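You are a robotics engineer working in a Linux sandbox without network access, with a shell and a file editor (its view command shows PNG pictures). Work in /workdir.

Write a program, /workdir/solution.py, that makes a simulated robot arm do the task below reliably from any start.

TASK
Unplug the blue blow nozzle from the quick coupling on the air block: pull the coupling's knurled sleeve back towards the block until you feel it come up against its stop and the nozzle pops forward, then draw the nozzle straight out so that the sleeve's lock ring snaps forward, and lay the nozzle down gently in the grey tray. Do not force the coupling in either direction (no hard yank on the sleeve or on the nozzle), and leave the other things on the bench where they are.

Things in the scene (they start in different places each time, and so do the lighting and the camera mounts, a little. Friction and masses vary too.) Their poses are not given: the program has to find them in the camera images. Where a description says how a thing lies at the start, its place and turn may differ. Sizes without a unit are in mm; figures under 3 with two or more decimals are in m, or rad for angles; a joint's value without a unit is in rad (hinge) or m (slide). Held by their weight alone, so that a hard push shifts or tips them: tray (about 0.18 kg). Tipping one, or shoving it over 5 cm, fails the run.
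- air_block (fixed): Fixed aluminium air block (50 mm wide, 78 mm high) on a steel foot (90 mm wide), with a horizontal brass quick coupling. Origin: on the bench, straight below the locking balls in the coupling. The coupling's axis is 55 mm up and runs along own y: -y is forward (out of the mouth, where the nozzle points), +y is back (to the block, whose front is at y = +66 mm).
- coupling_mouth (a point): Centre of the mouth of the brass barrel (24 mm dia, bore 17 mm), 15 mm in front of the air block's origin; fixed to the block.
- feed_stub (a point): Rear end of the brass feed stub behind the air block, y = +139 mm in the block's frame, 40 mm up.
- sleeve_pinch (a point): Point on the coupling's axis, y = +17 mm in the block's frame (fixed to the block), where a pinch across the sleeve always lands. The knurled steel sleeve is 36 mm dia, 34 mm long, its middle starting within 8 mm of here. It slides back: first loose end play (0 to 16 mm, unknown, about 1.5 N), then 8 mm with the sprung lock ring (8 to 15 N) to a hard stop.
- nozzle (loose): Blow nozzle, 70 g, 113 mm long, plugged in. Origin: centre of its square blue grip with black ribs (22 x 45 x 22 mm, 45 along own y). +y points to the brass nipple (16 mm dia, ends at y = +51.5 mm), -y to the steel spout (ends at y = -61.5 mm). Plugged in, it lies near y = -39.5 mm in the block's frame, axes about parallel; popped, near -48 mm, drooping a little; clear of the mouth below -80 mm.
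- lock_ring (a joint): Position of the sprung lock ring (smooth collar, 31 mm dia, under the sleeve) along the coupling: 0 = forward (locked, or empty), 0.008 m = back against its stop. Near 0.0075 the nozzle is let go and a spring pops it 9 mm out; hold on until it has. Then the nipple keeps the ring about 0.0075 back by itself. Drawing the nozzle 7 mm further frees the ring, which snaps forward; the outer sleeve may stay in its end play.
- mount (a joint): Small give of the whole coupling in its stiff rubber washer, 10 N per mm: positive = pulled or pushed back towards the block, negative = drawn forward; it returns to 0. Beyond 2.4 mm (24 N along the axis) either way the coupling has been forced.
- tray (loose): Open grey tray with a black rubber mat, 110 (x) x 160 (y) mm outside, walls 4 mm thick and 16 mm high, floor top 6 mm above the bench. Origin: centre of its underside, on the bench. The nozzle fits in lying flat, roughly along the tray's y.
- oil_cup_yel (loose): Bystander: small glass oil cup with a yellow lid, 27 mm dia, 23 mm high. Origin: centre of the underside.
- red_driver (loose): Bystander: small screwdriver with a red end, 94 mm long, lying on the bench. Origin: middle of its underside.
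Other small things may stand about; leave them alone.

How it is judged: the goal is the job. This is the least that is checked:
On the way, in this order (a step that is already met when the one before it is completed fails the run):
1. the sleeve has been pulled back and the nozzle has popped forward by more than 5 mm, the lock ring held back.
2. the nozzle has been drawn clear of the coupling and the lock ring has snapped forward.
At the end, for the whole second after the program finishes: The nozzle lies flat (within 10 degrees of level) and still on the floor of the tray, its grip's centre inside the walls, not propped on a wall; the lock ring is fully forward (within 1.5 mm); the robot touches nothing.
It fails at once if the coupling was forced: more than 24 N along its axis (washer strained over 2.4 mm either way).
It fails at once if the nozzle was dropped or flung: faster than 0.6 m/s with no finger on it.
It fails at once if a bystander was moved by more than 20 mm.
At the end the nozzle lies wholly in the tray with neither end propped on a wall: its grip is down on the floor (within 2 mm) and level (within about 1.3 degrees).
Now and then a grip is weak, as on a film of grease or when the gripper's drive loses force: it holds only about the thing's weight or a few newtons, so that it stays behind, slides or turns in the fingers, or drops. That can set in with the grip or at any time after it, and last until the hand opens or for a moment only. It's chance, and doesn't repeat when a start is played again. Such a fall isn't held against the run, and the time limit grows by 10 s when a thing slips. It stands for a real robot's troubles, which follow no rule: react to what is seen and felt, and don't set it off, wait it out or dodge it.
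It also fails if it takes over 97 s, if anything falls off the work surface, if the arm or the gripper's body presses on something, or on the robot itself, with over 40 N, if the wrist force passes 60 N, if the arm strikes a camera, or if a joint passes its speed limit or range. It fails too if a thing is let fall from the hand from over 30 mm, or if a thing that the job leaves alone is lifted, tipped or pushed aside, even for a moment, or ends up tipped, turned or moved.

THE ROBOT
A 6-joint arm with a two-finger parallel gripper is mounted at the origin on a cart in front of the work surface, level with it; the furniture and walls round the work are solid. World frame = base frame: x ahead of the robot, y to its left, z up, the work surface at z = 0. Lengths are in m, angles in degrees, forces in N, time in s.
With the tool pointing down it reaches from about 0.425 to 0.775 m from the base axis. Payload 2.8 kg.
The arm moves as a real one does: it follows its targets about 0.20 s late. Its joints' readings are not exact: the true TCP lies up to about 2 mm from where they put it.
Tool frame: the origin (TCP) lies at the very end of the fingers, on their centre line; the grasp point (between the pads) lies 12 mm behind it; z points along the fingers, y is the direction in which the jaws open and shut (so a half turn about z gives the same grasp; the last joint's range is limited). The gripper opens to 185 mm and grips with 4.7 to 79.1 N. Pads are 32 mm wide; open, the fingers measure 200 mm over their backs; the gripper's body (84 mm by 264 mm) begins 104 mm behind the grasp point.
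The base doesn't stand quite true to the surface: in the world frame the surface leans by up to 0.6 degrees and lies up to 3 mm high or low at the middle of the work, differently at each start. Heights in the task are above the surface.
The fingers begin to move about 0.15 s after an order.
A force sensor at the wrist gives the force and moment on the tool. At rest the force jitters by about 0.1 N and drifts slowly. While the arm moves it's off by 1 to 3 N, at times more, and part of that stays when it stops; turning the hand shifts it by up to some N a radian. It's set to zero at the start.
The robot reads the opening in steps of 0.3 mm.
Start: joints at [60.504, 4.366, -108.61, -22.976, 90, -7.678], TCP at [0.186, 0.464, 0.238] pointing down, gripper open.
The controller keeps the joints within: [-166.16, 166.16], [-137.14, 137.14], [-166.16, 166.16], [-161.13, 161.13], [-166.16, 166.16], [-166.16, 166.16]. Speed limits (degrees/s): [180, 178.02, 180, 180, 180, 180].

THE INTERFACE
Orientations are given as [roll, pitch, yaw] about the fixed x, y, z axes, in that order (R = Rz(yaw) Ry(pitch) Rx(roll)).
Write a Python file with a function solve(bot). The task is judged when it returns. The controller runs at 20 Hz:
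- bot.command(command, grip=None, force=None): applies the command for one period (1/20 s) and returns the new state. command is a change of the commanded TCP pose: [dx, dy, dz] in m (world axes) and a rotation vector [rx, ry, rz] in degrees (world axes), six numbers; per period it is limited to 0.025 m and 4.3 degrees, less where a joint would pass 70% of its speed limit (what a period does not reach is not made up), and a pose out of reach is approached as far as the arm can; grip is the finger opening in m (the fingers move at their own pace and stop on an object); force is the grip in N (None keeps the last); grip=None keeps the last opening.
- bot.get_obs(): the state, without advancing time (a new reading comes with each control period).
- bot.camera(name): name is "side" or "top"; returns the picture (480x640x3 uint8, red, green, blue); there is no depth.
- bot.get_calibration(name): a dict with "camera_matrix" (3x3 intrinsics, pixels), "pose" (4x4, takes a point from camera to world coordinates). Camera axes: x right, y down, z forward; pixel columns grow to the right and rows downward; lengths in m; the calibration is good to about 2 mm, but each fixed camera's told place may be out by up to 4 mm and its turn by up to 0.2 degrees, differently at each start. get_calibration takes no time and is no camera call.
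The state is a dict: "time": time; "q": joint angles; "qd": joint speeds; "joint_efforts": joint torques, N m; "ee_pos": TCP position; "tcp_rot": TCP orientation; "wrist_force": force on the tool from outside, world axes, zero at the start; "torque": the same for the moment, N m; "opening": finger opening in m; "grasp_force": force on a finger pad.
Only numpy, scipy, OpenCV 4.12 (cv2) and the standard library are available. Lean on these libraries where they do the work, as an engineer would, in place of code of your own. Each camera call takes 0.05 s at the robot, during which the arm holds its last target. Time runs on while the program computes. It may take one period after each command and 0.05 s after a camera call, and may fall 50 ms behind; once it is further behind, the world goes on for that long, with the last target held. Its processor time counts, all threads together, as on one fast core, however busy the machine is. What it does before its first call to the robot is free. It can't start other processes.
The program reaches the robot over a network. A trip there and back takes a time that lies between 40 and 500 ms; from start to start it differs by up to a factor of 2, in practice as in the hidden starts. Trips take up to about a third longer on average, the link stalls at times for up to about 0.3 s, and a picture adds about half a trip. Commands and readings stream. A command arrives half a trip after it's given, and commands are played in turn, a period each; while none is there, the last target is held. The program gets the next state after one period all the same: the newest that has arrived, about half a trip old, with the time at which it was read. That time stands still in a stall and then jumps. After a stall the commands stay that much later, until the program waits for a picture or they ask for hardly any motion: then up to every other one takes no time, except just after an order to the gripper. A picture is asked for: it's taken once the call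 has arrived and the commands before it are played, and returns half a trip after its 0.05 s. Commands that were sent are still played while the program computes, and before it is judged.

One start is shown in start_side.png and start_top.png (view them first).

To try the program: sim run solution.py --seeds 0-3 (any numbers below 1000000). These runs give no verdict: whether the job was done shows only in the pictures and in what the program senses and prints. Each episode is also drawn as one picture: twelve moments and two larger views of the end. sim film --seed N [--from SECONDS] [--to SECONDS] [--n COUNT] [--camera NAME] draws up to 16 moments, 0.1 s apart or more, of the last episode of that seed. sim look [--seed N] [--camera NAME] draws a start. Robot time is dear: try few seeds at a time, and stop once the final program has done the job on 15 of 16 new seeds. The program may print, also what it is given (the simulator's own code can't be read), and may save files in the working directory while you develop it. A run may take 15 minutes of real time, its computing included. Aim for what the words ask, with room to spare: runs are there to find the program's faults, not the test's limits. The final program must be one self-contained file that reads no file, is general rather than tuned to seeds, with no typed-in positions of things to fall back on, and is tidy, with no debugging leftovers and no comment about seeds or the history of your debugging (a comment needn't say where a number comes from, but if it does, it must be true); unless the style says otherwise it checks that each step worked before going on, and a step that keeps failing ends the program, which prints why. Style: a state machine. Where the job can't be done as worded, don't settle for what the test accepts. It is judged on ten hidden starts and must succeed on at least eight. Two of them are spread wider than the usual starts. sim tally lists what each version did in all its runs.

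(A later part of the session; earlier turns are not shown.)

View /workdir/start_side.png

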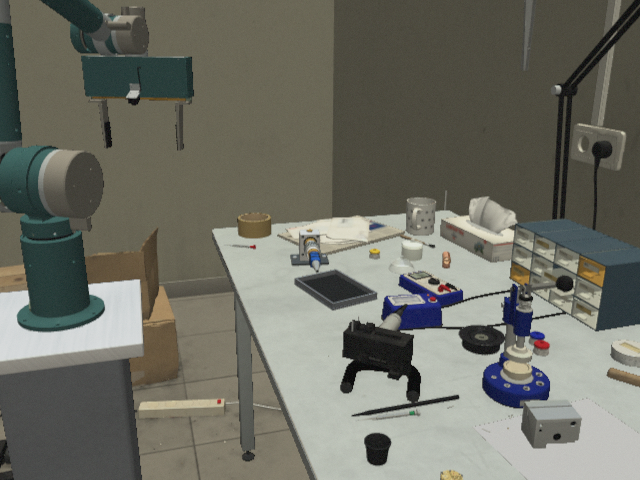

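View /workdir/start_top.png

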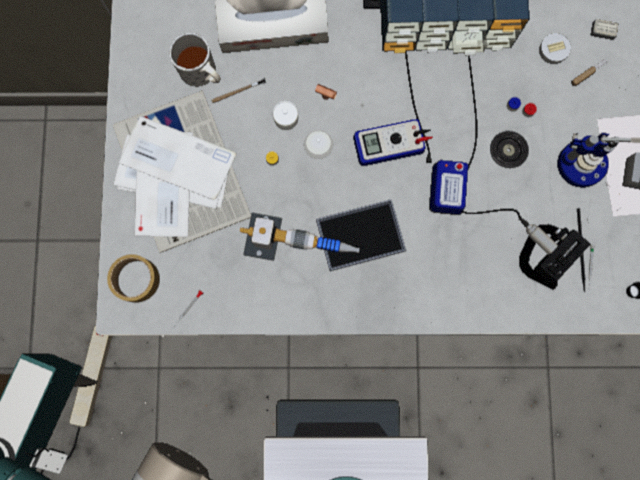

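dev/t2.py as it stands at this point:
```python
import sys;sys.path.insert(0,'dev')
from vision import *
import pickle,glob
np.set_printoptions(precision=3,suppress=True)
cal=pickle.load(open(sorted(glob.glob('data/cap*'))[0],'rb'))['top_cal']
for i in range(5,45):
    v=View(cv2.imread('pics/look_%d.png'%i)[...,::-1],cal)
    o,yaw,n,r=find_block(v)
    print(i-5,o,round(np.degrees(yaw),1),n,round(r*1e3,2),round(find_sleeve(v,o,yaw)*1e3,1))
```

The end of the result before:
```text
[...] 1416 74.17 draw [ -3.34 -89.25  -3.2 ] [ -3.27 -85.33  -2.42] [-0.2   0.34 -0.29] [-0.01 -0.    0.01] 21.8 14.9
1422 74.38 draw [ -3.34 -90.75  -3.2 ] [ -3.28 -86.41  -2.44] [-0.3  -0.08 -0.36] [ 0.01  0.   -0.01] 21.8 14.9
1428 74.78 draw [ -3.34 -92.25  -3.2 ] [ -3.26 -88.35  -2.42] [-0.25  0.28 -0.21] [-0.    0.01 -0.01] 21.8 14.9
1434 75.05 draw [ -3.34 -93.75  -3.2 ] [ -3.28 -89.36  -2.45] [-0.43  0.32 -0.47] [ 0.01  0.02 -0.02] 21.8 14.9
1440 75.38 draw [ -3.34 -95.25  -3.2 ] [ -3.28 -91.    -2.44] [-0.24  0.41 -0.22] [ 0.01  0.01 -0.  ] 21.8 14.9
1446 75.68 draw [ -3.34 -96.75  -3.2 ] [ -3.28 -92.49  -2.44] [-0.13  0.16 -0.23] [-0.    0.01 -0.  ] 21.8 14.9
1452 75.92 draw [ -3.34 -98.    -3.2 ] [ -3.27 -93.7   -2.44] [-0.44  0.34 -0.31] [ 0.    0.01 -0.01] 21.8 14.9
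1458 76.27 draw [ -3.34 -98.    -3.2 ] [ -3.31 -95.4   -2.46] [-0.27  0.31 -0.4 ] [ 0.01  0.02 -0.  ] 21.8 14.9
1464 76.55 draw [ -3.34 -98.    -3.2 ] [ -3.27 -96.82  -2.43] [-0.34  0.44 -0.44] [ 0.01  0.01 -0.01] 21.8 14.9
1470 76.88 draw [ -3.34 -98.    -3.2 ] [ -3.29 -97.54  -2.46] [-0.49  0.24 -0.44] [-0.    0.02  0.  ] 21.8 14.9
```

```bash
cd /workdir; python3 -c "
import pickle,cv2,numpy as np
d=pickle.load(open('data/exp1.pkl','rb'))
rows=[]
for tag,t,s,o in d['pics']:
    print(tag,o['q'],o['tcp_rot'])
    rows.append(np.hstack([cv2.resize(t[220:340,260:480],None,fx=4,fy=4,interpolation=cv2.INTER_CUBIC),cv2.resize(s[190:310,230:380],None,fx=4,fy=4,interpolation=cv2.INTER_CUBIC)])[...,::-1])
cv2.imwrite('dev/z.png',np.vstack(rows))
"
```

View /workdir/dev/z.png

```text
hold [  -2.15164593   28.8129695  -128.42213415  -67.1318463    89.2662205
  -72.19416563] [179.87392315   0.730205    70.04237752]
noz [ -12.15718072   25.35065087 -134.29907944  -69.67010831   90.00074636
  -82.55511648] [ 1.79979890e+02 -3.38049115e-03  7.03979365e+01]
draw [ -18.37704304   24.53657344 -136.50694814  -71.04117954   89.99073861
  -88.77770127] [-1.79997856e+02  9.30924529e-03  7.04006586e+01]
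```

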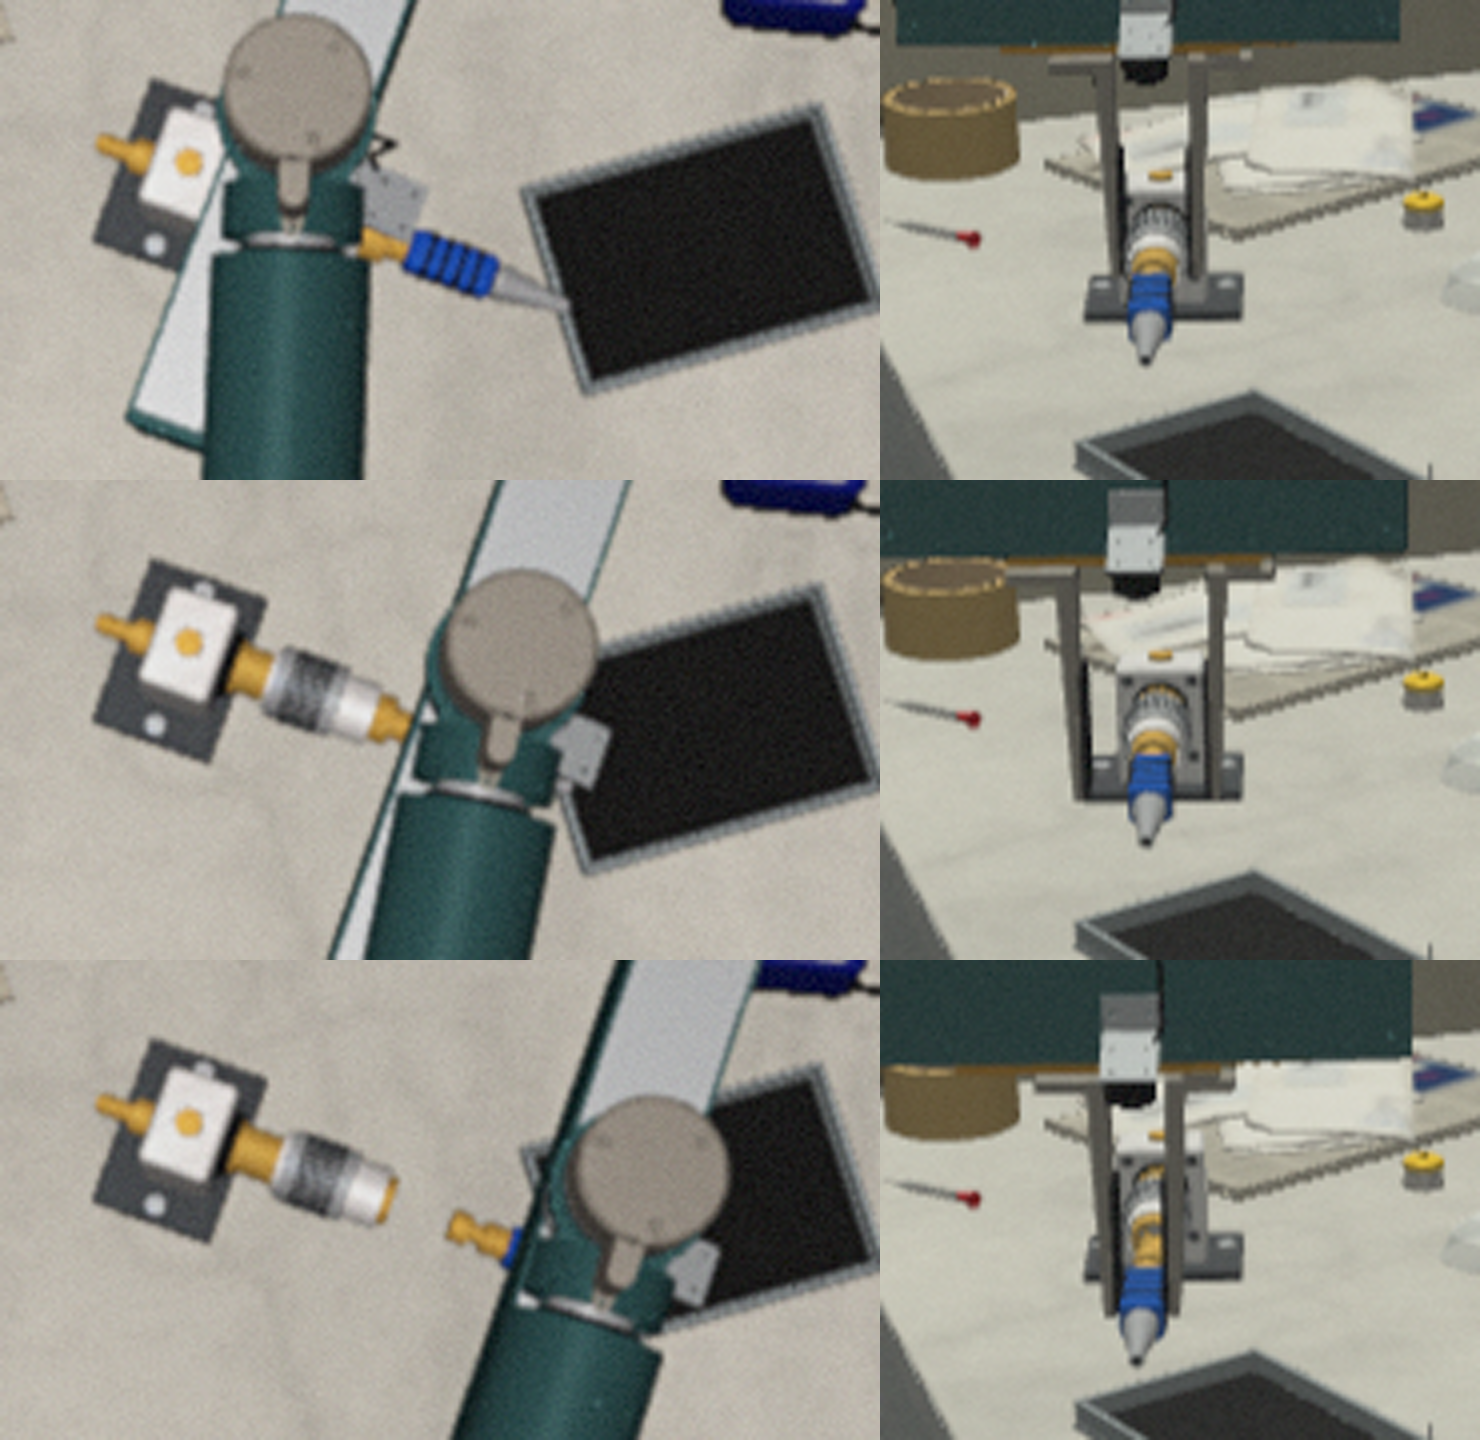

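```bash
cd /workdir; cat > solution.py <<'E'
"""Unplug the blow nozzle from the quick coupling and lay it in the tray.

The top camera finds the things and confirms each step. Touch corrects the camera's
error (height on the block, side offset on the sleeve) and ends every move into contact.
Units are m, rad, N and s.
"""
from collections import Counter, deque
from dataclasses import dataclass
from enum import Enum, auto

import cv2
import numpy as np

MM = 1e-3
UP = np.array([0.0, 0.0, 1.0])
PERIOD = 0.05

# Air block. Places along the coupling are y in the block's frame.
AXIS_HEIGHT = 55 * MM
MOUTH_Y = -15 * MM
PLUGGED_Y = -39.5 * MM
BLOCK_TOP = np.array([0.0, 90.3, 78.0]) * MM
BARREL_Y = 57 * MM
BRASS_MARKS = np.array([[-13, 58], [57, 55], [90.3, 80], [124.8, 40]]) * MM  # y, z as seen from above
SLEEVE_READING = 34.7 * MM      # what the gripper reads when it is shut on the sleeve
SLEEVE_STOP_Y = 34 * MM         # the sleeve's middle when it is right back
RING_TRAVEL = 8 * MM
COUPLING_STIFFNESS = 7 / MM     # washer and hand in series, against the TCP reading

# Nozzle (y from the centre of its grip) and tray.
GRIP_WIDTH = 22 * MM
NIPPLE_END, SPOUT_END = 51.5 * MM, -61.5 * MM
NIPPLE_MIDDLE = 36 * MM
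TRAY_INSIDE = np.array([102, 152]) * MM
TRAY_FLOOR = 6 * MM

# Handling.
LIGHT_GRIP, NOZZLE_GRIP, SLEEVE_GRIP = 5.0, 20.0, 40.0
SLEEVE_DEPTH, NOZZLE_DEPTH = 10 * MM, 5 * MM    # fingertips below the axis
PULL_CAP = 20.0                 # a pull slows to nothing at this force
PULL_GAIN = 0.21 * MM           # pulling speed per newton below the cap
YIELD_GAIN = 0.06 * MM          # sideways speed per newton of side load
TOUCH_FORCE = 2.5
HOVER_HEIGHT, CARRY_HEIGHT = 110 * MM, 80 * MM
MAX_VISITS = 4

BLUE_LEVEL, BRASS_LEVEL = 0.35, 0.36


class Failure(Exception):
    """The job cannot go on; the message says why."""


def heading(yaw):
    return np.array([np.cos(yaw), np.sin(yaw), 0.0])


def azimuth(vector):
    return np.arctan2(vector[1], vector[0])


@dataclass
class Frame:
    """An upright frame whose y axis has the heading `yaw`."""
    origin: np.ndarray
    yaw: float

    @property
    def axes(self):
        return np.array([heading(self.yaw - np.pi / 2), heading(self.yaw), UP])

    def world(self, local):
        return self.origin + np.asarray(local) @ self.axes

    def local(self, point):
        return (point - self.origin) @ self.axes.T


# ---------------------------------------------------------------- seeing

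class View:
    """A calibrated picture as maps of blueness, brassiness and lightness (bench = 1)."""

    def __init__(self, picture, calibration):
        self.matrix = np.array(calibration["camera_matrix"], float)
        pose = np.array(calibration["pose"], float)
        self.rotation, self.eye = pose[:3, :3], pose[:3, 3]
        picture = picture.astype(np.float32)
        in_reach = np.stack(np.meshgrid(np.linspace(0.43, 0.77, 30), np.linspace(-0.3, 0.3, 40), 0.0), -1)
        colours = self.sample(picture, in_reach[:, :, 0]).reshape(-1, 3)
        white = np.median(colours[colours.sum(1) >= np.median(colours.sum(1))], axis=0)
        r, g, b = cv2.split(picture / white)
        self.blue = (b - (r + g) / 2) * (g - r > 0.15 * (b - r))     # azure, not navy
        self.brass = (r - b) * (g - b > 0.3 * (r - b))               # yellowish, not red
        self.light = (r + g + b) / 3

    def sample(self, image, points):
        """The image's values at a 2-D grid of world points."""
        rays = (points - self.eye) @ self.rotation @ self.matrix.T
        return cv2.remap(image, (rays[..., :2] / rays[..., 2:]).astype(np.float32), None, cv2.INTER_LINEAR)

    def lift(self, pixels, height):
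        """The world points at the given height that the pixels show."""
        pixels = np.asarray(pixels, float)
        rays = np.concatenate([pixels, np.ones_like(pixels[..., :1])], -1)
        rays = rays @ np.linalg.inv(self.matrix).T @ self.rotation.T
        return self.eye + rays * (height - self.eye[2]) / rays[..., 2:]

    def profile(self, image, frame, ys, height):
        """The image's mean over a 10 mm wide strip, at each y of the frame."""
        grid = np.stack(np.meshgrid(np.linspace(-5 * MM, 5 * MM, 6), ys, height), -1)[:, :, 0]
        return self.sample(image, frame.world(grid)).mean(axis=1)

    def blue_grips(self):
        """Pixel centres of the blue patches as large as the nozzle's grip, ribs bridged."""
        mask = cv2.morphologyEx((self.blue > BLUE_LEVEL).astype(np.uint8), cv2.MORPH_CLOSE, np.ones((3, 3)))
        return patch_centres(mask, 90, 400)

    def brass_parts(self):
        return patch_centres((self.brass > BRASS_LEVEL).astype(np.uint8), 8, 250)


def patch_centres(mask, smallest, largest):
    _, _, stats, centres = cv2.connectedComponentsWithStats(mask)
    area = stats[:, cv2.CC_STAT_AREA]
    return centres[(area >= smallest) & (area <= largest)]


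def find_block(view):
    """The block's frame, fitted to the plugged-in grip and the brass parts in line with it."""
    brass = view.brass_parts()
    best = []
    for grip in view.lift(view.blue_grips(), AXIS_HEIGHT):
        for towards in view.lift(brass, AXIS_HEIGHT) - grip:
            length = np.linalg.norm(towards)
            if abs(length - (BARREL_Y - PLUGGED_Y)) > 8 * MM:
                continue
            matches = [(PLUGGED_Y, *grip[:2])]
            for y, z in BRASS_MARKS:
                seen = view.lift(brass, z)[:, :2]
                miss = np.linalg.norm(seen - (grip + (y - PLUGGED_Y) * towards / length)[:2], axis=1)
                if miss.min() < 5 * MM:
                    matches.append((y, *seen[miss.argmin()]))
            best = max(best, matches, key=len)
    if len(best) < 4:
        return None
    ys, points = np.array(best)[:, 0], np.array(best)[:, 1:]
    yaw = azimuth(np.polyfit(ys, points, 1)[0])
    return Frame(np.append(points.mean(axis=0), 0.0) - ys.mean() * heading(yaw), yaw)


def find_tray(view):
    """The tray's frame, from the dark rectangle that best fits the size of its mat."""
    best, best_miss = None, 14 * MM
    for level in (0.2, 0.3, 0.4):
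        mask = cv2.morphologyEx((view.light < level).astype(np.uint8), cv2.MORPH_OPEN, np.ones((5, 5)))
        for contour in cv2.findContours(mask, cv2.RETR_LIST, cv2.CHAIN_APPROX_SIMPLE)[0]:
            outline = view.lift(contour[:, 0], TRAY_FLOOR + 5 * MM)[:, :2].astype(np.float32)
            centre, size, angle = cv2.minAreaRect(outline)
            miss = np.abs(np.sort(size) - TRAY_INSIDE).max()
            if miss < best_miss and cv2.contourArea(outline) > 0.7 * np.prod(size):
                yaw = np.radians(angle + (90 if size[1] > size[0] else 0))
                best, best_miss = Frame(np.append(centre, 0.0), yaw), miss
    return best


def find_loose_nozzle(view, height):
    """The frame of a nozzle lying with its axis at this height: a grip with a nipple beside it."""
    best, best_miss = None, 10 * MM
    for grip in view.lift(view.blue_grips(), height):
        for towards in view.lift(view.brass_parts(), height) - grip:
            miss = abs(np.linalg.norm(towards) - NIPPLE_MIDDLE)
            if miss < best_miss:
                best, best_miss = Frame(grip, azimuth(towards)), miss
    return best


def sleeve_middle(view, block):
    """The y of the sleeve's dark knurled band."""
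    ys = np.arange(-8, 46, 0.5) * MM
    band = np.ones(42) / 42
    light = view.profile(view.light, block, ys, AXIS_HEIGHT + 17 * MM)
    return np.convolve(ys, band, "valid")[np.convolve(light, band, "valid").argmin()]


def first_seen(view, image, level, frame, start, stop, height):
    """The first y from start to stop at which the image passes the level, or nan."""
    ys = np.linspace(start, stop, 200)
    hits = ys[view.profile(image, frame, ys, height) > level]
    return hits[0] if len(hits) else np.nan


def grip_front(view, block):
    """The y of the front edge of the blue grip, if that lies on the coupling's axis."""
    return first_seen(view, view.blue, BLUE_LEVEL, block, -100 * MM, -45 * MM, AXIS_HEIGHT + 9 * MM)


def ring_rear(view, block):
    """The y at which the brass barrel comes out from under the lock ring."""
    return first_seen(view, view.brass, BRASS_LEVEL, block, 36 * MM, 64 * MM, AXIS_HEIGHT + 13 * MM)


# ---------------------------------------------------------------- moving

class Arm:
    """The arm with its tool pointing down; `yaw` is the heading along the pads."""

    def __init__(self, bot):
        self.bot = bot
        self.readings = deque([bot.get_obs()], maxlen=4)
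        self.target = np.array(self.state["ee_pos"])
        self.yaw = np.radians(self.state["tcp_rot"][2])
        self.force_zero = np.zeros(3)
        self.stale_periods = 0

    @property
    def state(self):
        return self.readings[-1]

    @property
    def position(self):
        return np.array(self.state["ee_pos"])

    @property
    def force(self):
        return self.state["wrist_force"] - self.force_zero

    @property
    def opening(self):
        return self.state["opening"]

    def recent(self, key):
        return np.array([reading[key] for reading in self.readings])

    def tare(self):
        self.force_zero = self.recent("wrist_force").mean(axis=0)

    def step(self, shift=np.zeros(3), turn=0.0, grip=None, force=None):
        state = self.bot.command([*shift, 0.0, 0.0, np.degrees(turn)], grip=grip, force=force)
        self.target = self.target + shift
        self.yaw += turn
        if state["time"] > self.state["time"]:
            self.readings.append(state)
            self.stale_periods = 0
        else:
            self.stale_periods += 1

    def pause(self, seconds):
        for _ in range(round(seconds / PERIOD)):
            self.step()

    def wait_for(self, condition, seconds):
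        for _ in range(round(seconds / PERIOD)):
            self.step()
            if condition():
                return True
        return False

    def follow(self, path, yaw, seconds):
        """Stream path(0..1) with a smooth start and end, turning to yaw on the way."""
        first_yaw = self.yaw
        count = int(np.ceil(max(seconds, abs(yaw - first_yaw) / 0.7, 0.3) / PERIOD))
        for share in (1 - np.cos(np.linspace(0, np.pi, count + 1)[1:])) / 2:
            self.step(path(share) - self.target, first_yaw + share * (yaw - first_yaw) - self.yaw)

    def move(self, goal, speed=0.07):
        """A straight move at this mean speed."""
        start = self.target
        self.follow(lambda share: start + share * (goal - start), self.yaw, np.linalg.norm(goal - start) / speed)

    def rise(self, height):
        self.move(self.target + max(height - self.target[2], 0.0) * UP)

    def swing(self, goal, yaw, speed=0.22):
        """A move in an arc round the base, to the nearer of the two equivalent yaws that the wrist allows."""
        a, b = (np.array([np.hypot(*p[:2]), azimuth(p), p[2]]) for p in (self.target, goal))
        yaws = yaw + np.pi * np.arange(-3, 4)
        last_joint = np.radians(self.state["q"][5]) + b[1] - azimuth(self.position) - (
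            yaws - self.yaw + self.turn_to_come())
        yaw = min(yaws[np.abs(last_joint) < np.radians(158)], key=lambda option: abs(option - self.yaw))

        def path(share):
            radius, angle, height = a + share * (b - a)
            return radius * heading(angle) + height * UP

        length = np.linalg.norm((b - a) * [1.0, max(a[0], b[0]), 1.0])
        self.follow(path, yaw, max(length / speed, 0.8))

    def turn_to_come(self):
        """How far the hand's yaw still trails its target."""
        return np.angle(np.exp(1j * (self.yaw - np.radians(self.state["tcp_rot"][2]))))

    def settle(self):
        """Wait until the hand is reported at rest on its target."""
        def arrived():
            return (np.linalg.norm(self.position - self.target) < 1.5 * MM
                    and np.ptp(self.recent("ee_pos"), axis=0).max() < 0.25 * MM)

        if not self.wait_for(arrived, 4.0):
            raise Failure(f"the hand does not get to {self.target.round(3)}")

    def creep(self, velocity):
        """One period of slow motion, held back while no fresh readings come."""
        self.step(velocity * PERIOD * (self.stale_periods < 2))

    def pull(self, direction, top_speed=np.inf):
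        """One period of pulling, slower as the load rises and giving way to side loads."""
        load = -self.force @ direction
        speed = np.clip(PULL_GAIN * (PULL_CAP - max(load, 0.0)), 0.0, top_speed)
        self.creep(speed * direction + YIELD_GAIN * (self.force + load * direction))

    def feel_down(self, lowest, speed):
        """Sink until something is touched and stay there. Returns the height, or None."""
        self.tare()
        while self.target[2] > lowest and self.force[2] < TOUCH_FORCE:
            self.creep(-speed * UP)
        if self.force[2] < TOUCH_FORCE and not self.wait_for(lambda: self.force[2] >= TOUCH_FORCE, 1.0):
            return None
        height = self.position[2]
        self.step((height - self.target[2]) * UP)
        return height

    def shut(self, force):
        """Shut the fingers and wait until they are reported to have stopped."""
        before = self.opening
        self.step(grip=0.0, force=force)
        self.wait_for(lambda: self.opening < before - MM and np.ptp(self.recent("opening")) < 0.4 * MM, 2.5)

    def open(self, width):
        self.step(grip=width)
        self.pause(0.4)

    def look(self, camera="top"):
        return View(self.bot.camera(camera), self.bot.get_calibration(camera))


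# ---------------------------------------------------------------- the job

class State(Enum):
    SURVEY = auto()
    TOUCH_BLOCK = auto()
    PINCH_SLEEVE = auto()
    PULL_SLEEVE = auto()
    GRIP_NOZZLE = auto()
    DRAW_NOZZLE = auto()
    CARRY = auto()
    LAY_DOWN = auto()
    INSPECT = auto()
    PICK_UP = auto()
    DONE = auto()


class Job:
    """One method for each state; each does its step, checks it and returns the next state."""

    def __init__(self, bot):
        self.arm = Arm(bot)
        self.block = self.tray = self.loose = None      # frames as the top camera sees them
        self.correction = np.zeros(3)                   # from a seen place to where the hand finds it
        self.sleeve_y = self.nozzle_y = None
        self.locked_front = self.locked_ring = None     # edges as seen with the nozzle plugged in
        self.nipple_turn = 0.0                          # heading of the held nozzle less the hand's
        self.tip_clearance = None                       # fingertips above the held nozzle's underside

    def run(self):
        state, visits = State.SURVEY, Counter()
        while state is not State.DONE:
            visits[state] += 1
            if visits[state] > MAX_VISITS + 2 * (state is State.INSPECT):
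                raise Failure(f"{state.name} was tried {visits[state] - 1} times without getting the job done")
            self.say(state.name)
            state = getattr(self, state.name.lower())()
        self.say("done: the nozzle lies in the tray")

    def say(self, text):
        print(f"{self.arm.state['time']:5.1f} s  {text}")

    @property
    def coupling(self):
        """The frame on the coupling's axis, as the hand finds it."""
        return Frame(self.block.origin + self.correction + AXIS_HEIGHT * UP, self.block.yaw)

    def above_bench(self, height):
        return self.correction[2] + height

    def hover_over(self, point, yaw):
        height = self.above_bench(HOVER_HEIGHT)
        self.arm.rise(height)
        self.arm.swing(np.append(point[:2], height), yaw)

    def let_go(self, width):
        """Open the fingers, first taking back the lead that the load has put on the arm's target."""
        self.arm.move(self.arm.target + 0.7 * (self.arm.position - self.arm.target))
        self.arm.open(width)

    def grip_y(self, view):
        """The y of the nozzle in the coupling, or nan if it is not seen there."""
        return PLUGGED_Y + grip_front(view, self.block) - self.locked_front

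    def ring_is_forward(self, view):
        return abs(ring_rear(view, self.block) - self.locked_ring) < 3 * MM

    def holding(self):
        return self.arm.opening > 4 * MM

    def survey(self):
        view = self.arm.look()
        self.block, self.tray = find_block(view), find_tray(view)
        if self.block is None or self.tray is None:
            self.say(f"the {'block' if self.block is None else 'tray'} is not seen")
            return State.SURVEY
        self.sleeve_y = sleeve_middle(view, self.block)
        self.locked_front, self.locked_ring = grip_front(view, self.block), ring_rear(view, self.block)
        return State.SURVEY if np.isnan(self.locked_front + self.locked_ring) else State.TOUCH_BLOCK

    def touch_block(self):
        """Learn the true height of the work from the top of the block."""
        arm, top = self.arm, self.block.world(BLOCK_TOP)
        arm.step(grip=0.0, force=LIGHT_GRIP)
        self.hover_over(top, self.block.yaw)
        arm.move(top + 9 * MM * UP, speed=0.04)
        arm.settle()
        height = arm.feel_down(top[2] - 9 * MM, speed=2 * MM)
        if height is None:
            raise Failure("the top of the block is not where it was seen")
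        self.correction[2] = height - top[2]
        return State.PINCH_SLEEVE

    def pinch_sleeve(self):
        """Centre the hand on the sleeve with light pinches, then grip it."""
        arm = self.arm
        spot = [0.0, self.sleeve_y - 3 * MM, -SLEEVE_DEPTH]
        arm.rise(self.above_bench(95 * MM))
        arm.step(grip=65 * MM)
        self.hover_over(self.coupling.world(spot), self.block.yaw)
        across = self.coupling.axes[0]
        for _ in range(4):
            arm.move(self.coupling.world(spot))
            arm.settle()
            arm.tare()
            arm.shut(LIGHT_GRIP)
            gap, push = arm.opening - SLEEVE_READING, arm.force @ across
            if not -2 * MM < gap < 29 * MM:
                break
            centred = gap < 1.5 * MM and abs(push) < 5.0
            offset = self.coupling.local(arm.position)[0] + np.sign(push) * max(gap, 0.0) / 2 + push * 0.05 * MM
            self.correction += offset * across
            if centred:
                arm.step(force=SLEEVE_GRIP)
                arm.pause(0.3)
                return State.PULL_SLEEVE
            arm.open(arm.opening + 10 * MM)
        self.say(f"no centred pinch on the sleeve (opening {arm.opening / MM:.1f} mm)")
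        arm.open(65 * MM)
        return State.INSPECT

    def pull_to_stop(self):
        """Pull the sleeve back. True once its stop is felt: a steep rise in load after the ring's travel."""
        arm, back = self.arm, heading(self.block.yaw)
        start, deadline = arm.position, arm.state["time"] + 25.0
        farthest = SLEEVE_STOP_Y - self.sleeve_y + 5 * MM
        travels, loads = [], []
        ring_start, ring = None, 0.0
        while arm.state["time"] < deadline:
            arm.pull(back, top_speed=0.9 * MM if ring > RING_TRAVEL - 1.7 * MM else np.inf)
            travel, load = (arm.position - start) @ back, -arm.force @ back
            travels.append(travel)
            loads.append(load)
            slid = travel - load / COUPLING_STIFFNESS
            if ring_start is None and load > 5.0:
                ring_start = slid
            ring = 0.0 if ring_start is None else slid - ring_start
            rise = load - loads[np.argmax(np.array(travels) > travel - 0.5 * MM)]
            if (ring > RING_TRAVEL - 0.7 * MM and rise > 2.2) or load > PULL_CAP - 1.0:
                self.say(f"stop felt at {load:.1f} N after {ring / MM:.1f} mm of ring travel")
                return True
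            if travel > farthest - (RING_TRAVEL if ring_start is None else 0.0) or load < max(loads) - 5.0:
                self.say("the fingers slip on the sleeve")
                return False
        self.say("the sleeve does not get to its stop")
        return False

    def pull_sleeve(self):
        """Hold the sleeve against its stop until the nozzle is seen to have popped."""
        popped = False
        if self.pull_to_stop():
            for _ in range(2):
                self.arm.pause(0.4)
                self.nozzle_y = self.grip_y(self.arm.look())
                popped = self.nozzle_y < PLUGGED_Y - 5 * MM
                if popped:
                    self.say(f"the nozzle has popped by {(PLUGGED_Y - self.nozzle_y) / MM:.1f} mm")
                    break
        self.let_go(52 * MM)
        return State.GRIP_NOZZLE if popped else State.INSPECT

    def grip_nozzle(self):
        arm = self.arm
        spot = self.coupling.world([0.0, self.nozzle_y, -NOZZLE_DEPTH])
        if arm.target[2] > spot[2] + 20 * MM:
            arm.step(grip=52 * MM)
            self.hover_over(spot, self.block.yaw)
        arm.move(spot)
        arm.settle()
        arm.tare()
        arm.shut(NOZZLE_GRIP)
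        if abs(arm.opening - GRIP_WIDTH) > 3 * MM:
            self.say(f"not on the nozzle's grip (opening {arm.opening / MM:.1f} mm)")
            arm.open(52 * MM)
            return State.INSPECT
        self.nipple_turn = self.block.yaw - arm.yaw
        self.tip_clearance = GRIP_WIDTH / 2 - NOZZLE_DEPTH
        return State.DRAW_NOZZLE

    def draw_nozzle(self):
        """Draw by feel until the ring is freed, see that it has snapped, and draw on until clear."""
        arm, forward = self.arm, -heading(self.block.yaw)
        start, deadline = arm.position, arm.state["time"] + 12.0
        while (arm.position - start) @ forward < 8 * MM:
            arm.pull(forward)
            if -arm.force @ forward > 14.0 or arm.state["time"] > deadline:
                self.say("the nozzle does not come")
                self.let_go(52 * MM)
                return State.INSPECT
        arm.move(arm.target + (22 * MM - (arm.target - start) @ forward) * forward, speed=0.012)
        arm.pause(0.3)
        if not self.ring_is_forward(arm.look()):
            self.say("the ring is still back: the nozzle has stayed behind")
            arm.open(52 * MM)
            return State.GRIP_NOZZLE
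        for further in (18 * MM, 12 * MM, 12 * MM):
            arm.move(arm.target + further * forward, speed=0.025)
            arm.pause(0.3)
            view = arm.look()
            in_mouth = first_seen(view, view.brass, BRASS_LEVEL, self.block,
                                  MOUTH_Y - 5 * MM, MOUTH_Y - 11 * MM, AXIS_HEIGHT + 5 * MM)
            arm.step()
            if not self.holding():
                self.say("the nozzle has slipped out of the fingers")
                arm.open(52 * MM)
                return State.INSPECT
            if np.isnan(in_mouth):
                return State.CARRY
        raise Failure("the nozzle does not come clear of the coupling")

    def carry(self):
        """Bring the nozzle over the middle of the tray, allowing for how it sits in the fingers."""
        arm = self.arm
        height = self.above_bench(CARRY_HEIGHT)
        middle = np.append((self.tray.origin + self.correction)[:2], height)
        arm.rise(height)
        arm.swing(middle, self.tray.yaw, speed=0.11)
        arm.pause(0.3)
        view = arm.look()
        arm.step()
        if not self.holding():
            self.say("the nozzle has slipped out of the fingers")
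            return State.INSPECT
        held = Frame(middle - self.correction, arm.yaw + self.nipple_turn)
        nipple_end = first_seen(view, view.brass, BRASS_LEVEL, held, 100 * MM, 20 * MM, NOZZLE_DEPTH)
        self.say(f"the nipple ends {nipple_end / MM:.0f} mm from the fingers")
        if np.isnan(nipple_end):
            nipple_end = NIPPLE_END
        arm.move(middle - (nipple_end - (NIPPLE_END - SPOUT_END) / 2) * heading(held.yaw))
        return State.LAY_DOWN

    def lay_down(self):
        """Lower the nozzle in a light grip, which lets it bed down, until the floor is felt."""
        arm = self.arm
        resting = self.above_bench(TRAY_FLOOR + self.tip_clearance)
        arm.move(np.append(arm.target[:2], resting + 6 * MM), speed=0.04)
        arm.step(force=LIGHT_GRIP)
        arm.settle()
        height = arm.feel_down(resting - 8 * MM, speed=1.6 * MM)
        self.say("the tray's floor is not felt" if height is None
                 else f"floor felt {(height - resting) / MM:+.1f} mm from where expected")
        arm.pause(0.2)
        arm.open(arm.opening + 20 * MM)
        return State.INSPECT

    def inspect(self):
        """Take the arm out of the view and go on from wherever the nozzle turns out to be."""
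        arm = self.arm
        aside = max(azimuth(self.block.origin), azimuth(self.tray.origin)) + np.radians(25)
        arm.rise(self.above_bench(HOVER_HEIGHT))
        arm.swing(0.5 * heading(aside) + 0.2 * UP, aside + np.pi / 2)
        arm.pause(0.2)
        view = arm.look()
        self.nozzle_y = self.grip_y(view)
        if self.nozzle_y > -70 * MM and self.nozzle_is_at_axis_height():
            self.sleeve_y = sleeve_middle(view, self.block)
            return State.GRIP_NOZZLE if self.nozzle_y < PLUGGED_Y - 5 * MM else State.PINCH_SLEEVE
        self.tray = find_tray(view) or self.tray
        self.loose = find_loose_nozzle(view, TRAY_FLOOR + GRIP_WIDTH / 2)
        if self.loose is None:
            self.say("the nozzle is not seen")
            return State.INSPECT
        ends = self.tray.local(self.loose.world([[0, NIPPLE_END, 0], [0, SPOUT_END, 0]]))[:, :2]
        if (np.abs(ends) > TRAY_INSIDE / 2 - 3 * MM).any():
            return State.PICK_UP
        if not self.ring_is_forward(view):
            raise Failure("the nozzle is in the tray but the lock ring is not seen to be forward")
        return State.DONE

    def nozzle_is_at_axis_height(self):
        """Tell a nozzle in the coupling from one lying below it, with the side camera."""
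        side = self.arm.look("side")
        ys = self.nozzle_y + np.linspace(-15, 15, 16) * MM
        return (side.profile(side.blue, self.block, ys, AXIS_HEIGHT + 5 * MM) > 0.2).mean() > 0.3

    def pick_up(self):
        """Take the nozzle up from where it has fallen."""
        arm = self.arm
        spot = self.loose.origin + self.correction
        on_tray = (np.abs(self.tray.local(self.loose.origin)[:2]) < TRAY_INSIDE / 2 + 10 * MM).all()
        support = self.above_bench(TRAY_FLOOR * on_tray)
        arm.step(grip=44 * MM)
        self.hover_over(spot, self.loose.yaw)
        arm.move(np.append(spot[:2], self.above_bench(32 * MM)), speed=0.05)
        arm.settle()
        if arm.feel_down(support + 5 * MM, speed=3 * MM) is not None:
            arm.move(arm.target + MM * UP)
        arm.shut(NOZZLE_GRIP)
        if abs(arm.opening - GRIP_WIDTH) > 3 * MM:
            self.say(f"not on the nozzle's grip (opening {arm.opening / MM:.1f} mm)")
            arm.open(44 * MM)
            return State.INSPECT
        self.nipple_turn = np.pi * np.round((self.loose.yaw - arm.yaw) / np.pi)
        self.tip_clearance = arm.target[2] - support
        return State.CARRY


def solve(bot):
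    try:
        Job(bot).run()
    except Failure as reason:
        print(f"gave up: {reason}")
E
cat > dev/logged.py <<'E'
import pickle, time as _t, sys, types
_m=types.ModuleType('sol'); sys.modules['sol']=_m
exec(compile(open('/workdir/solution.py').read(),'solution.py','exec'),_m.__dict__)
import numpy as np
class Spy:
    def __init__(s,bot): s.bot=bot; s.log=[]; s.pics=[]; s.tag=''; s.job=None; s.name='/workdir/data/run_%d.pkl'%(_t.time()*1000%1e9); s.saved=False
    def get_obs(s): return s.bot.get_obs()
    def get_calibration(s,n): return s.bot.get_calibration(n)
    def camera(s,n):
        p=s.bot.camera(n); s.pics.append((s.tag,n,p,s.bot.get_obs()['time'])); return p
    def command(s,c,grip=None,force=None):
        o=s.bot.command(c,grip=grip,force=force); s.log.append(dict(o,cmd=s.job.arm.target+np.array(c[:3]),tag=s.tag,zero=s.job.arm.force_zero))
        if o['time']>94 and not s.saved: s.save()
        return o
    def save(s):
        s.saved=True; j=s.job
        pickle.dump(dict(log=s.log,pics=s.pics,o=j.block.origin+[0,0,.055],yaw=j.block.yaw,corr=j.correction,sy=j.sleeve_y,tray=(j.tray.origin,j.tray.yaw),cal=s.bot.get_calibration('top'),scal=s.bot.get_calibration('side')),open(s.name,'wb'))
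def solve(bot):
    s=Spy(bot); j=s.job=_m.Job(s); say=j.say
    def say2(t):
        if t.isupper(): s.tag=t
        say(t)
    j.say=say2
    try: j.run()
    except _m.Failure as e: print('gave up',e)
    finally:
        print(s.name,'block',j.block.origin.round(3),round(np.degrees(j.block.yaw)),'tray',j.tray.origin.round(3),round(np.degrees(j.tray.yaw)),'corr',(j.block.axes@j.correction*1e3).round(1),'sleeve',round(j.sleeve_y*1e3,1)); s.save()
E
cat > dev/t3.py <<'E'
import sys;sys.path.insert(0,'.')
from solution import *
import pickle,glob,time
np.set_printoptions(precision=3,suppress=True)
cal=pickle.load(open(sorted(glob.glob('data/cap*'))[0],'rb'))['top_cal']
for i in range(5,45):
    im=cv2.imread('pics/look_%d.png'%i)[...,::-1]
    t=time.time();v=View(im,cal); b=find_block(v); tr=find_tray(v)
    print(i-5,b and (b.origin[:2],round(np.degrees(b.yaw))),tr and (tr.origin[:2],round(np.degrees(tr.yaw))),b and np.array([sleeve_middle(v,b),grip_front(v,b),ring_rear(v,b)])*1e3,len(v.blue_grips()),round(time.time()-t,3))
E
python3 dev/t3.py
```

```text
0 (array([ 0.455, -0.006]), 69) (array([ 0.448, -0.178]), 105) [ 18.75  -59.648  45.849] 1 0.025
1 (array([0.499, 0.179]), 108) (array([ 0.433, -0.208]), 82) [ 18.25  -61.307  45.568] 1 0.016
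2 (array([0.571, 0.088]), 74) (array([ 0.489, -0.164]), 87) [ 14.25  -58.266  44.724] 1 0.013
3 (array([0.505, 0.053]), 93) (array([ 0.462, -0.061]), 87) [ 22.25  -58.266  45.99 ] 1 0.011
4 (array([0.493, 0.129]), 74) (array([ 0.382, -0.173]), 87) [ 23.25  -61.03   45.005] 1 0.015
5 (array([0.502, 0.151]), 81) (array([ 0.414, -0.214]), 87) [ 11.25  -58.819  44.864] 1 0.012
6 (array([0.505, 0.015]), 83) (array([ 0.434, -0.089]), 65) [ 20.75  -58.266  45.568] 1 0.011
7 (array([0.507, 0.185]), 79) (array([ 0.479, -0.087]), 79) [ 21.25  -62.688  44.724] 1 0.014
8 (array([0.462, 0.176]), 102) (array([ 0.42 , -0.114]), 77) [ 11.25  -59.095  45.427] 1 0.016
9 (array([ 0.611, -0.02 ]), 99) (array([ 0.455, -0.167]), 66) [ 10.75  -57.99   45.427] 1 0.015
10 (array([0.479, 0.054]), 76) (array([ 0.409, -0.178]), 94) [ 17.25  -57.99   45.849] 1 0.013
11 (array([0.455, 0.053]), 70) (array([ 0.396, -0.247]), 96) [ 24.75  -59.925  45.568] 1 0.014
12 (array([0.443, 0.111]), 74) (array([ 0.483, -0.114]), 69) [ 24.25  -59.095  45.005] 1 0.012
13 (array([0.645, 0.038]), 81) (array([ 0.489, -0.124]), 71) [ 24.75  -60.201  45.849] 1 0.012
14 (array([ 0.412, -0.012]), 105) (array([ 0.541, -0.046]), 97) [ 18.25  -59.648  46.553] 1 0.014
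15 (array([0.566, 0.114]), 71) (array([ 0.422, -0.21 ]), 92) [ 16.75  -61.307  45.286] 1 0.014
16 (array([0.464, 0.   ]), 83) (array([ 0.446, -0.153]), 73) [ 11.25  -58.543  45.005] 1 0.011
17 (array([0.597, 0.055]), 85) (array([ 0.461, -0.138]), 71) [ 21.75  -60.201  45.709] 1 0.012
18 (array([0.564, 0.106]), 73) (array([ 0.435, -0.194]), 108) [ 17.25  -59.095  44.724] 1 0.014
19 (array([0.474, 0.059]), 72) (array([ 0.454, -0.102]), 86) [ 14.75  -58.543  45.146] 1 0.014
20 (array([0.492, 0.119]), 91) (array([ 0.482, -0.072]), 81) [ 21.25  -59.925  45.286] 1 0.012
21 (array([0.472, 0.07 ]), 71) (array([ 0.431, -0.183]), 110) [ 25.25  -58.543  45.286] 1 0.013
22 (array([0.526, 0.096]), 94) (array([ 0.393, -0.228]), 87) [ 10.75  -58.819  44.583] 1 0.013
23 (array([0.583, 0.091]), 72) (array([ 0.5  , -0.051]), 67) [ 20.25  -58.819  45.146] 1 0.014
24 (array([0.472, 0.087]), 89) (array([ 0.557, -0.067]), 109) [ 21.75  -60.201  45.99 ] 1 0.013
25 (array([0.495, 0.101]), 83) (array([ 0.477, -0.066]), 81) [ 11.75  -58.266  45.286] 1 0.011
26 (array([0.503, 0.038]), 97) (array([ 0.455, -0.05 ]), 111) [ 18.75  -58.819  45.568] 1 0.012
27 (array([0.532, 0.021]), 80) (array([ 0.432, -0.04 ]), 104) [ 14.75  -58.266  45.005] 1 0.011
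28 (array([0.51 , 0.181]), 72) (array([ 0.546, -0.035]), 105) [ 17.75  -61.583  45.146] 1 0.013
29 (array([0.408, 0.009]), 80) (array([ 0.509, -0.037]), 111) [ 11.25  -58.266  46.131] 1 0.012
30 (array([0.429, 0.032]), 91) (array([ 0.437, -0.219]), 106) [ 16.75  -58.819  45.849] 1 0.014
31 (array([ 0.535, -0.006]), 87) (array([ 0.458, -0.072]), 98) [ 25.75  -57.99   45.146] 1 0.013
32 (array([0.411, 0.106]), 82) (array([ 0.437, -0.036]), 94) [ 23.25  -59.925  45.99 ] 1 0.015
33 (array([0.431, 0.045]), 80) (array([ 0.419, -0.133]), 72) [ 14.25  -59.095  45.99 ] 1 0.013
34 (array([0.517, 0.026]), 71) (array([ 0.425, -0.2  ]), 86) [ 16.25  -59.925  45.99 ] 1 0.013
35 (array([0.459, 0.027]), 106) (array([ 0.453, -0.198]), 111) [ 23.25  -58.266  46.412] 1 0.011
36 (array([0.392, 0.071]), 85) (array([ 0.42 , -0.074]), 96) [ 14.25  -59.372  46.271] 1 0.013
37 (array([0.49 , 0.131]), 96) (array([ 0.459, -0.235]), 76) [ 12.75  -59.372  45.427] 1 0.015
38 (array([0.488, 0.095]), 94) (array([ 0.422, -0.224]), 100) [ 16.75  -60.201  45.568] 1 0.011
39 (array([0.417, 0.084]), 82) (array([ 0.53 , -0.074]), 77) [ 24.75  -59.648  45.286] 1 0.012
```

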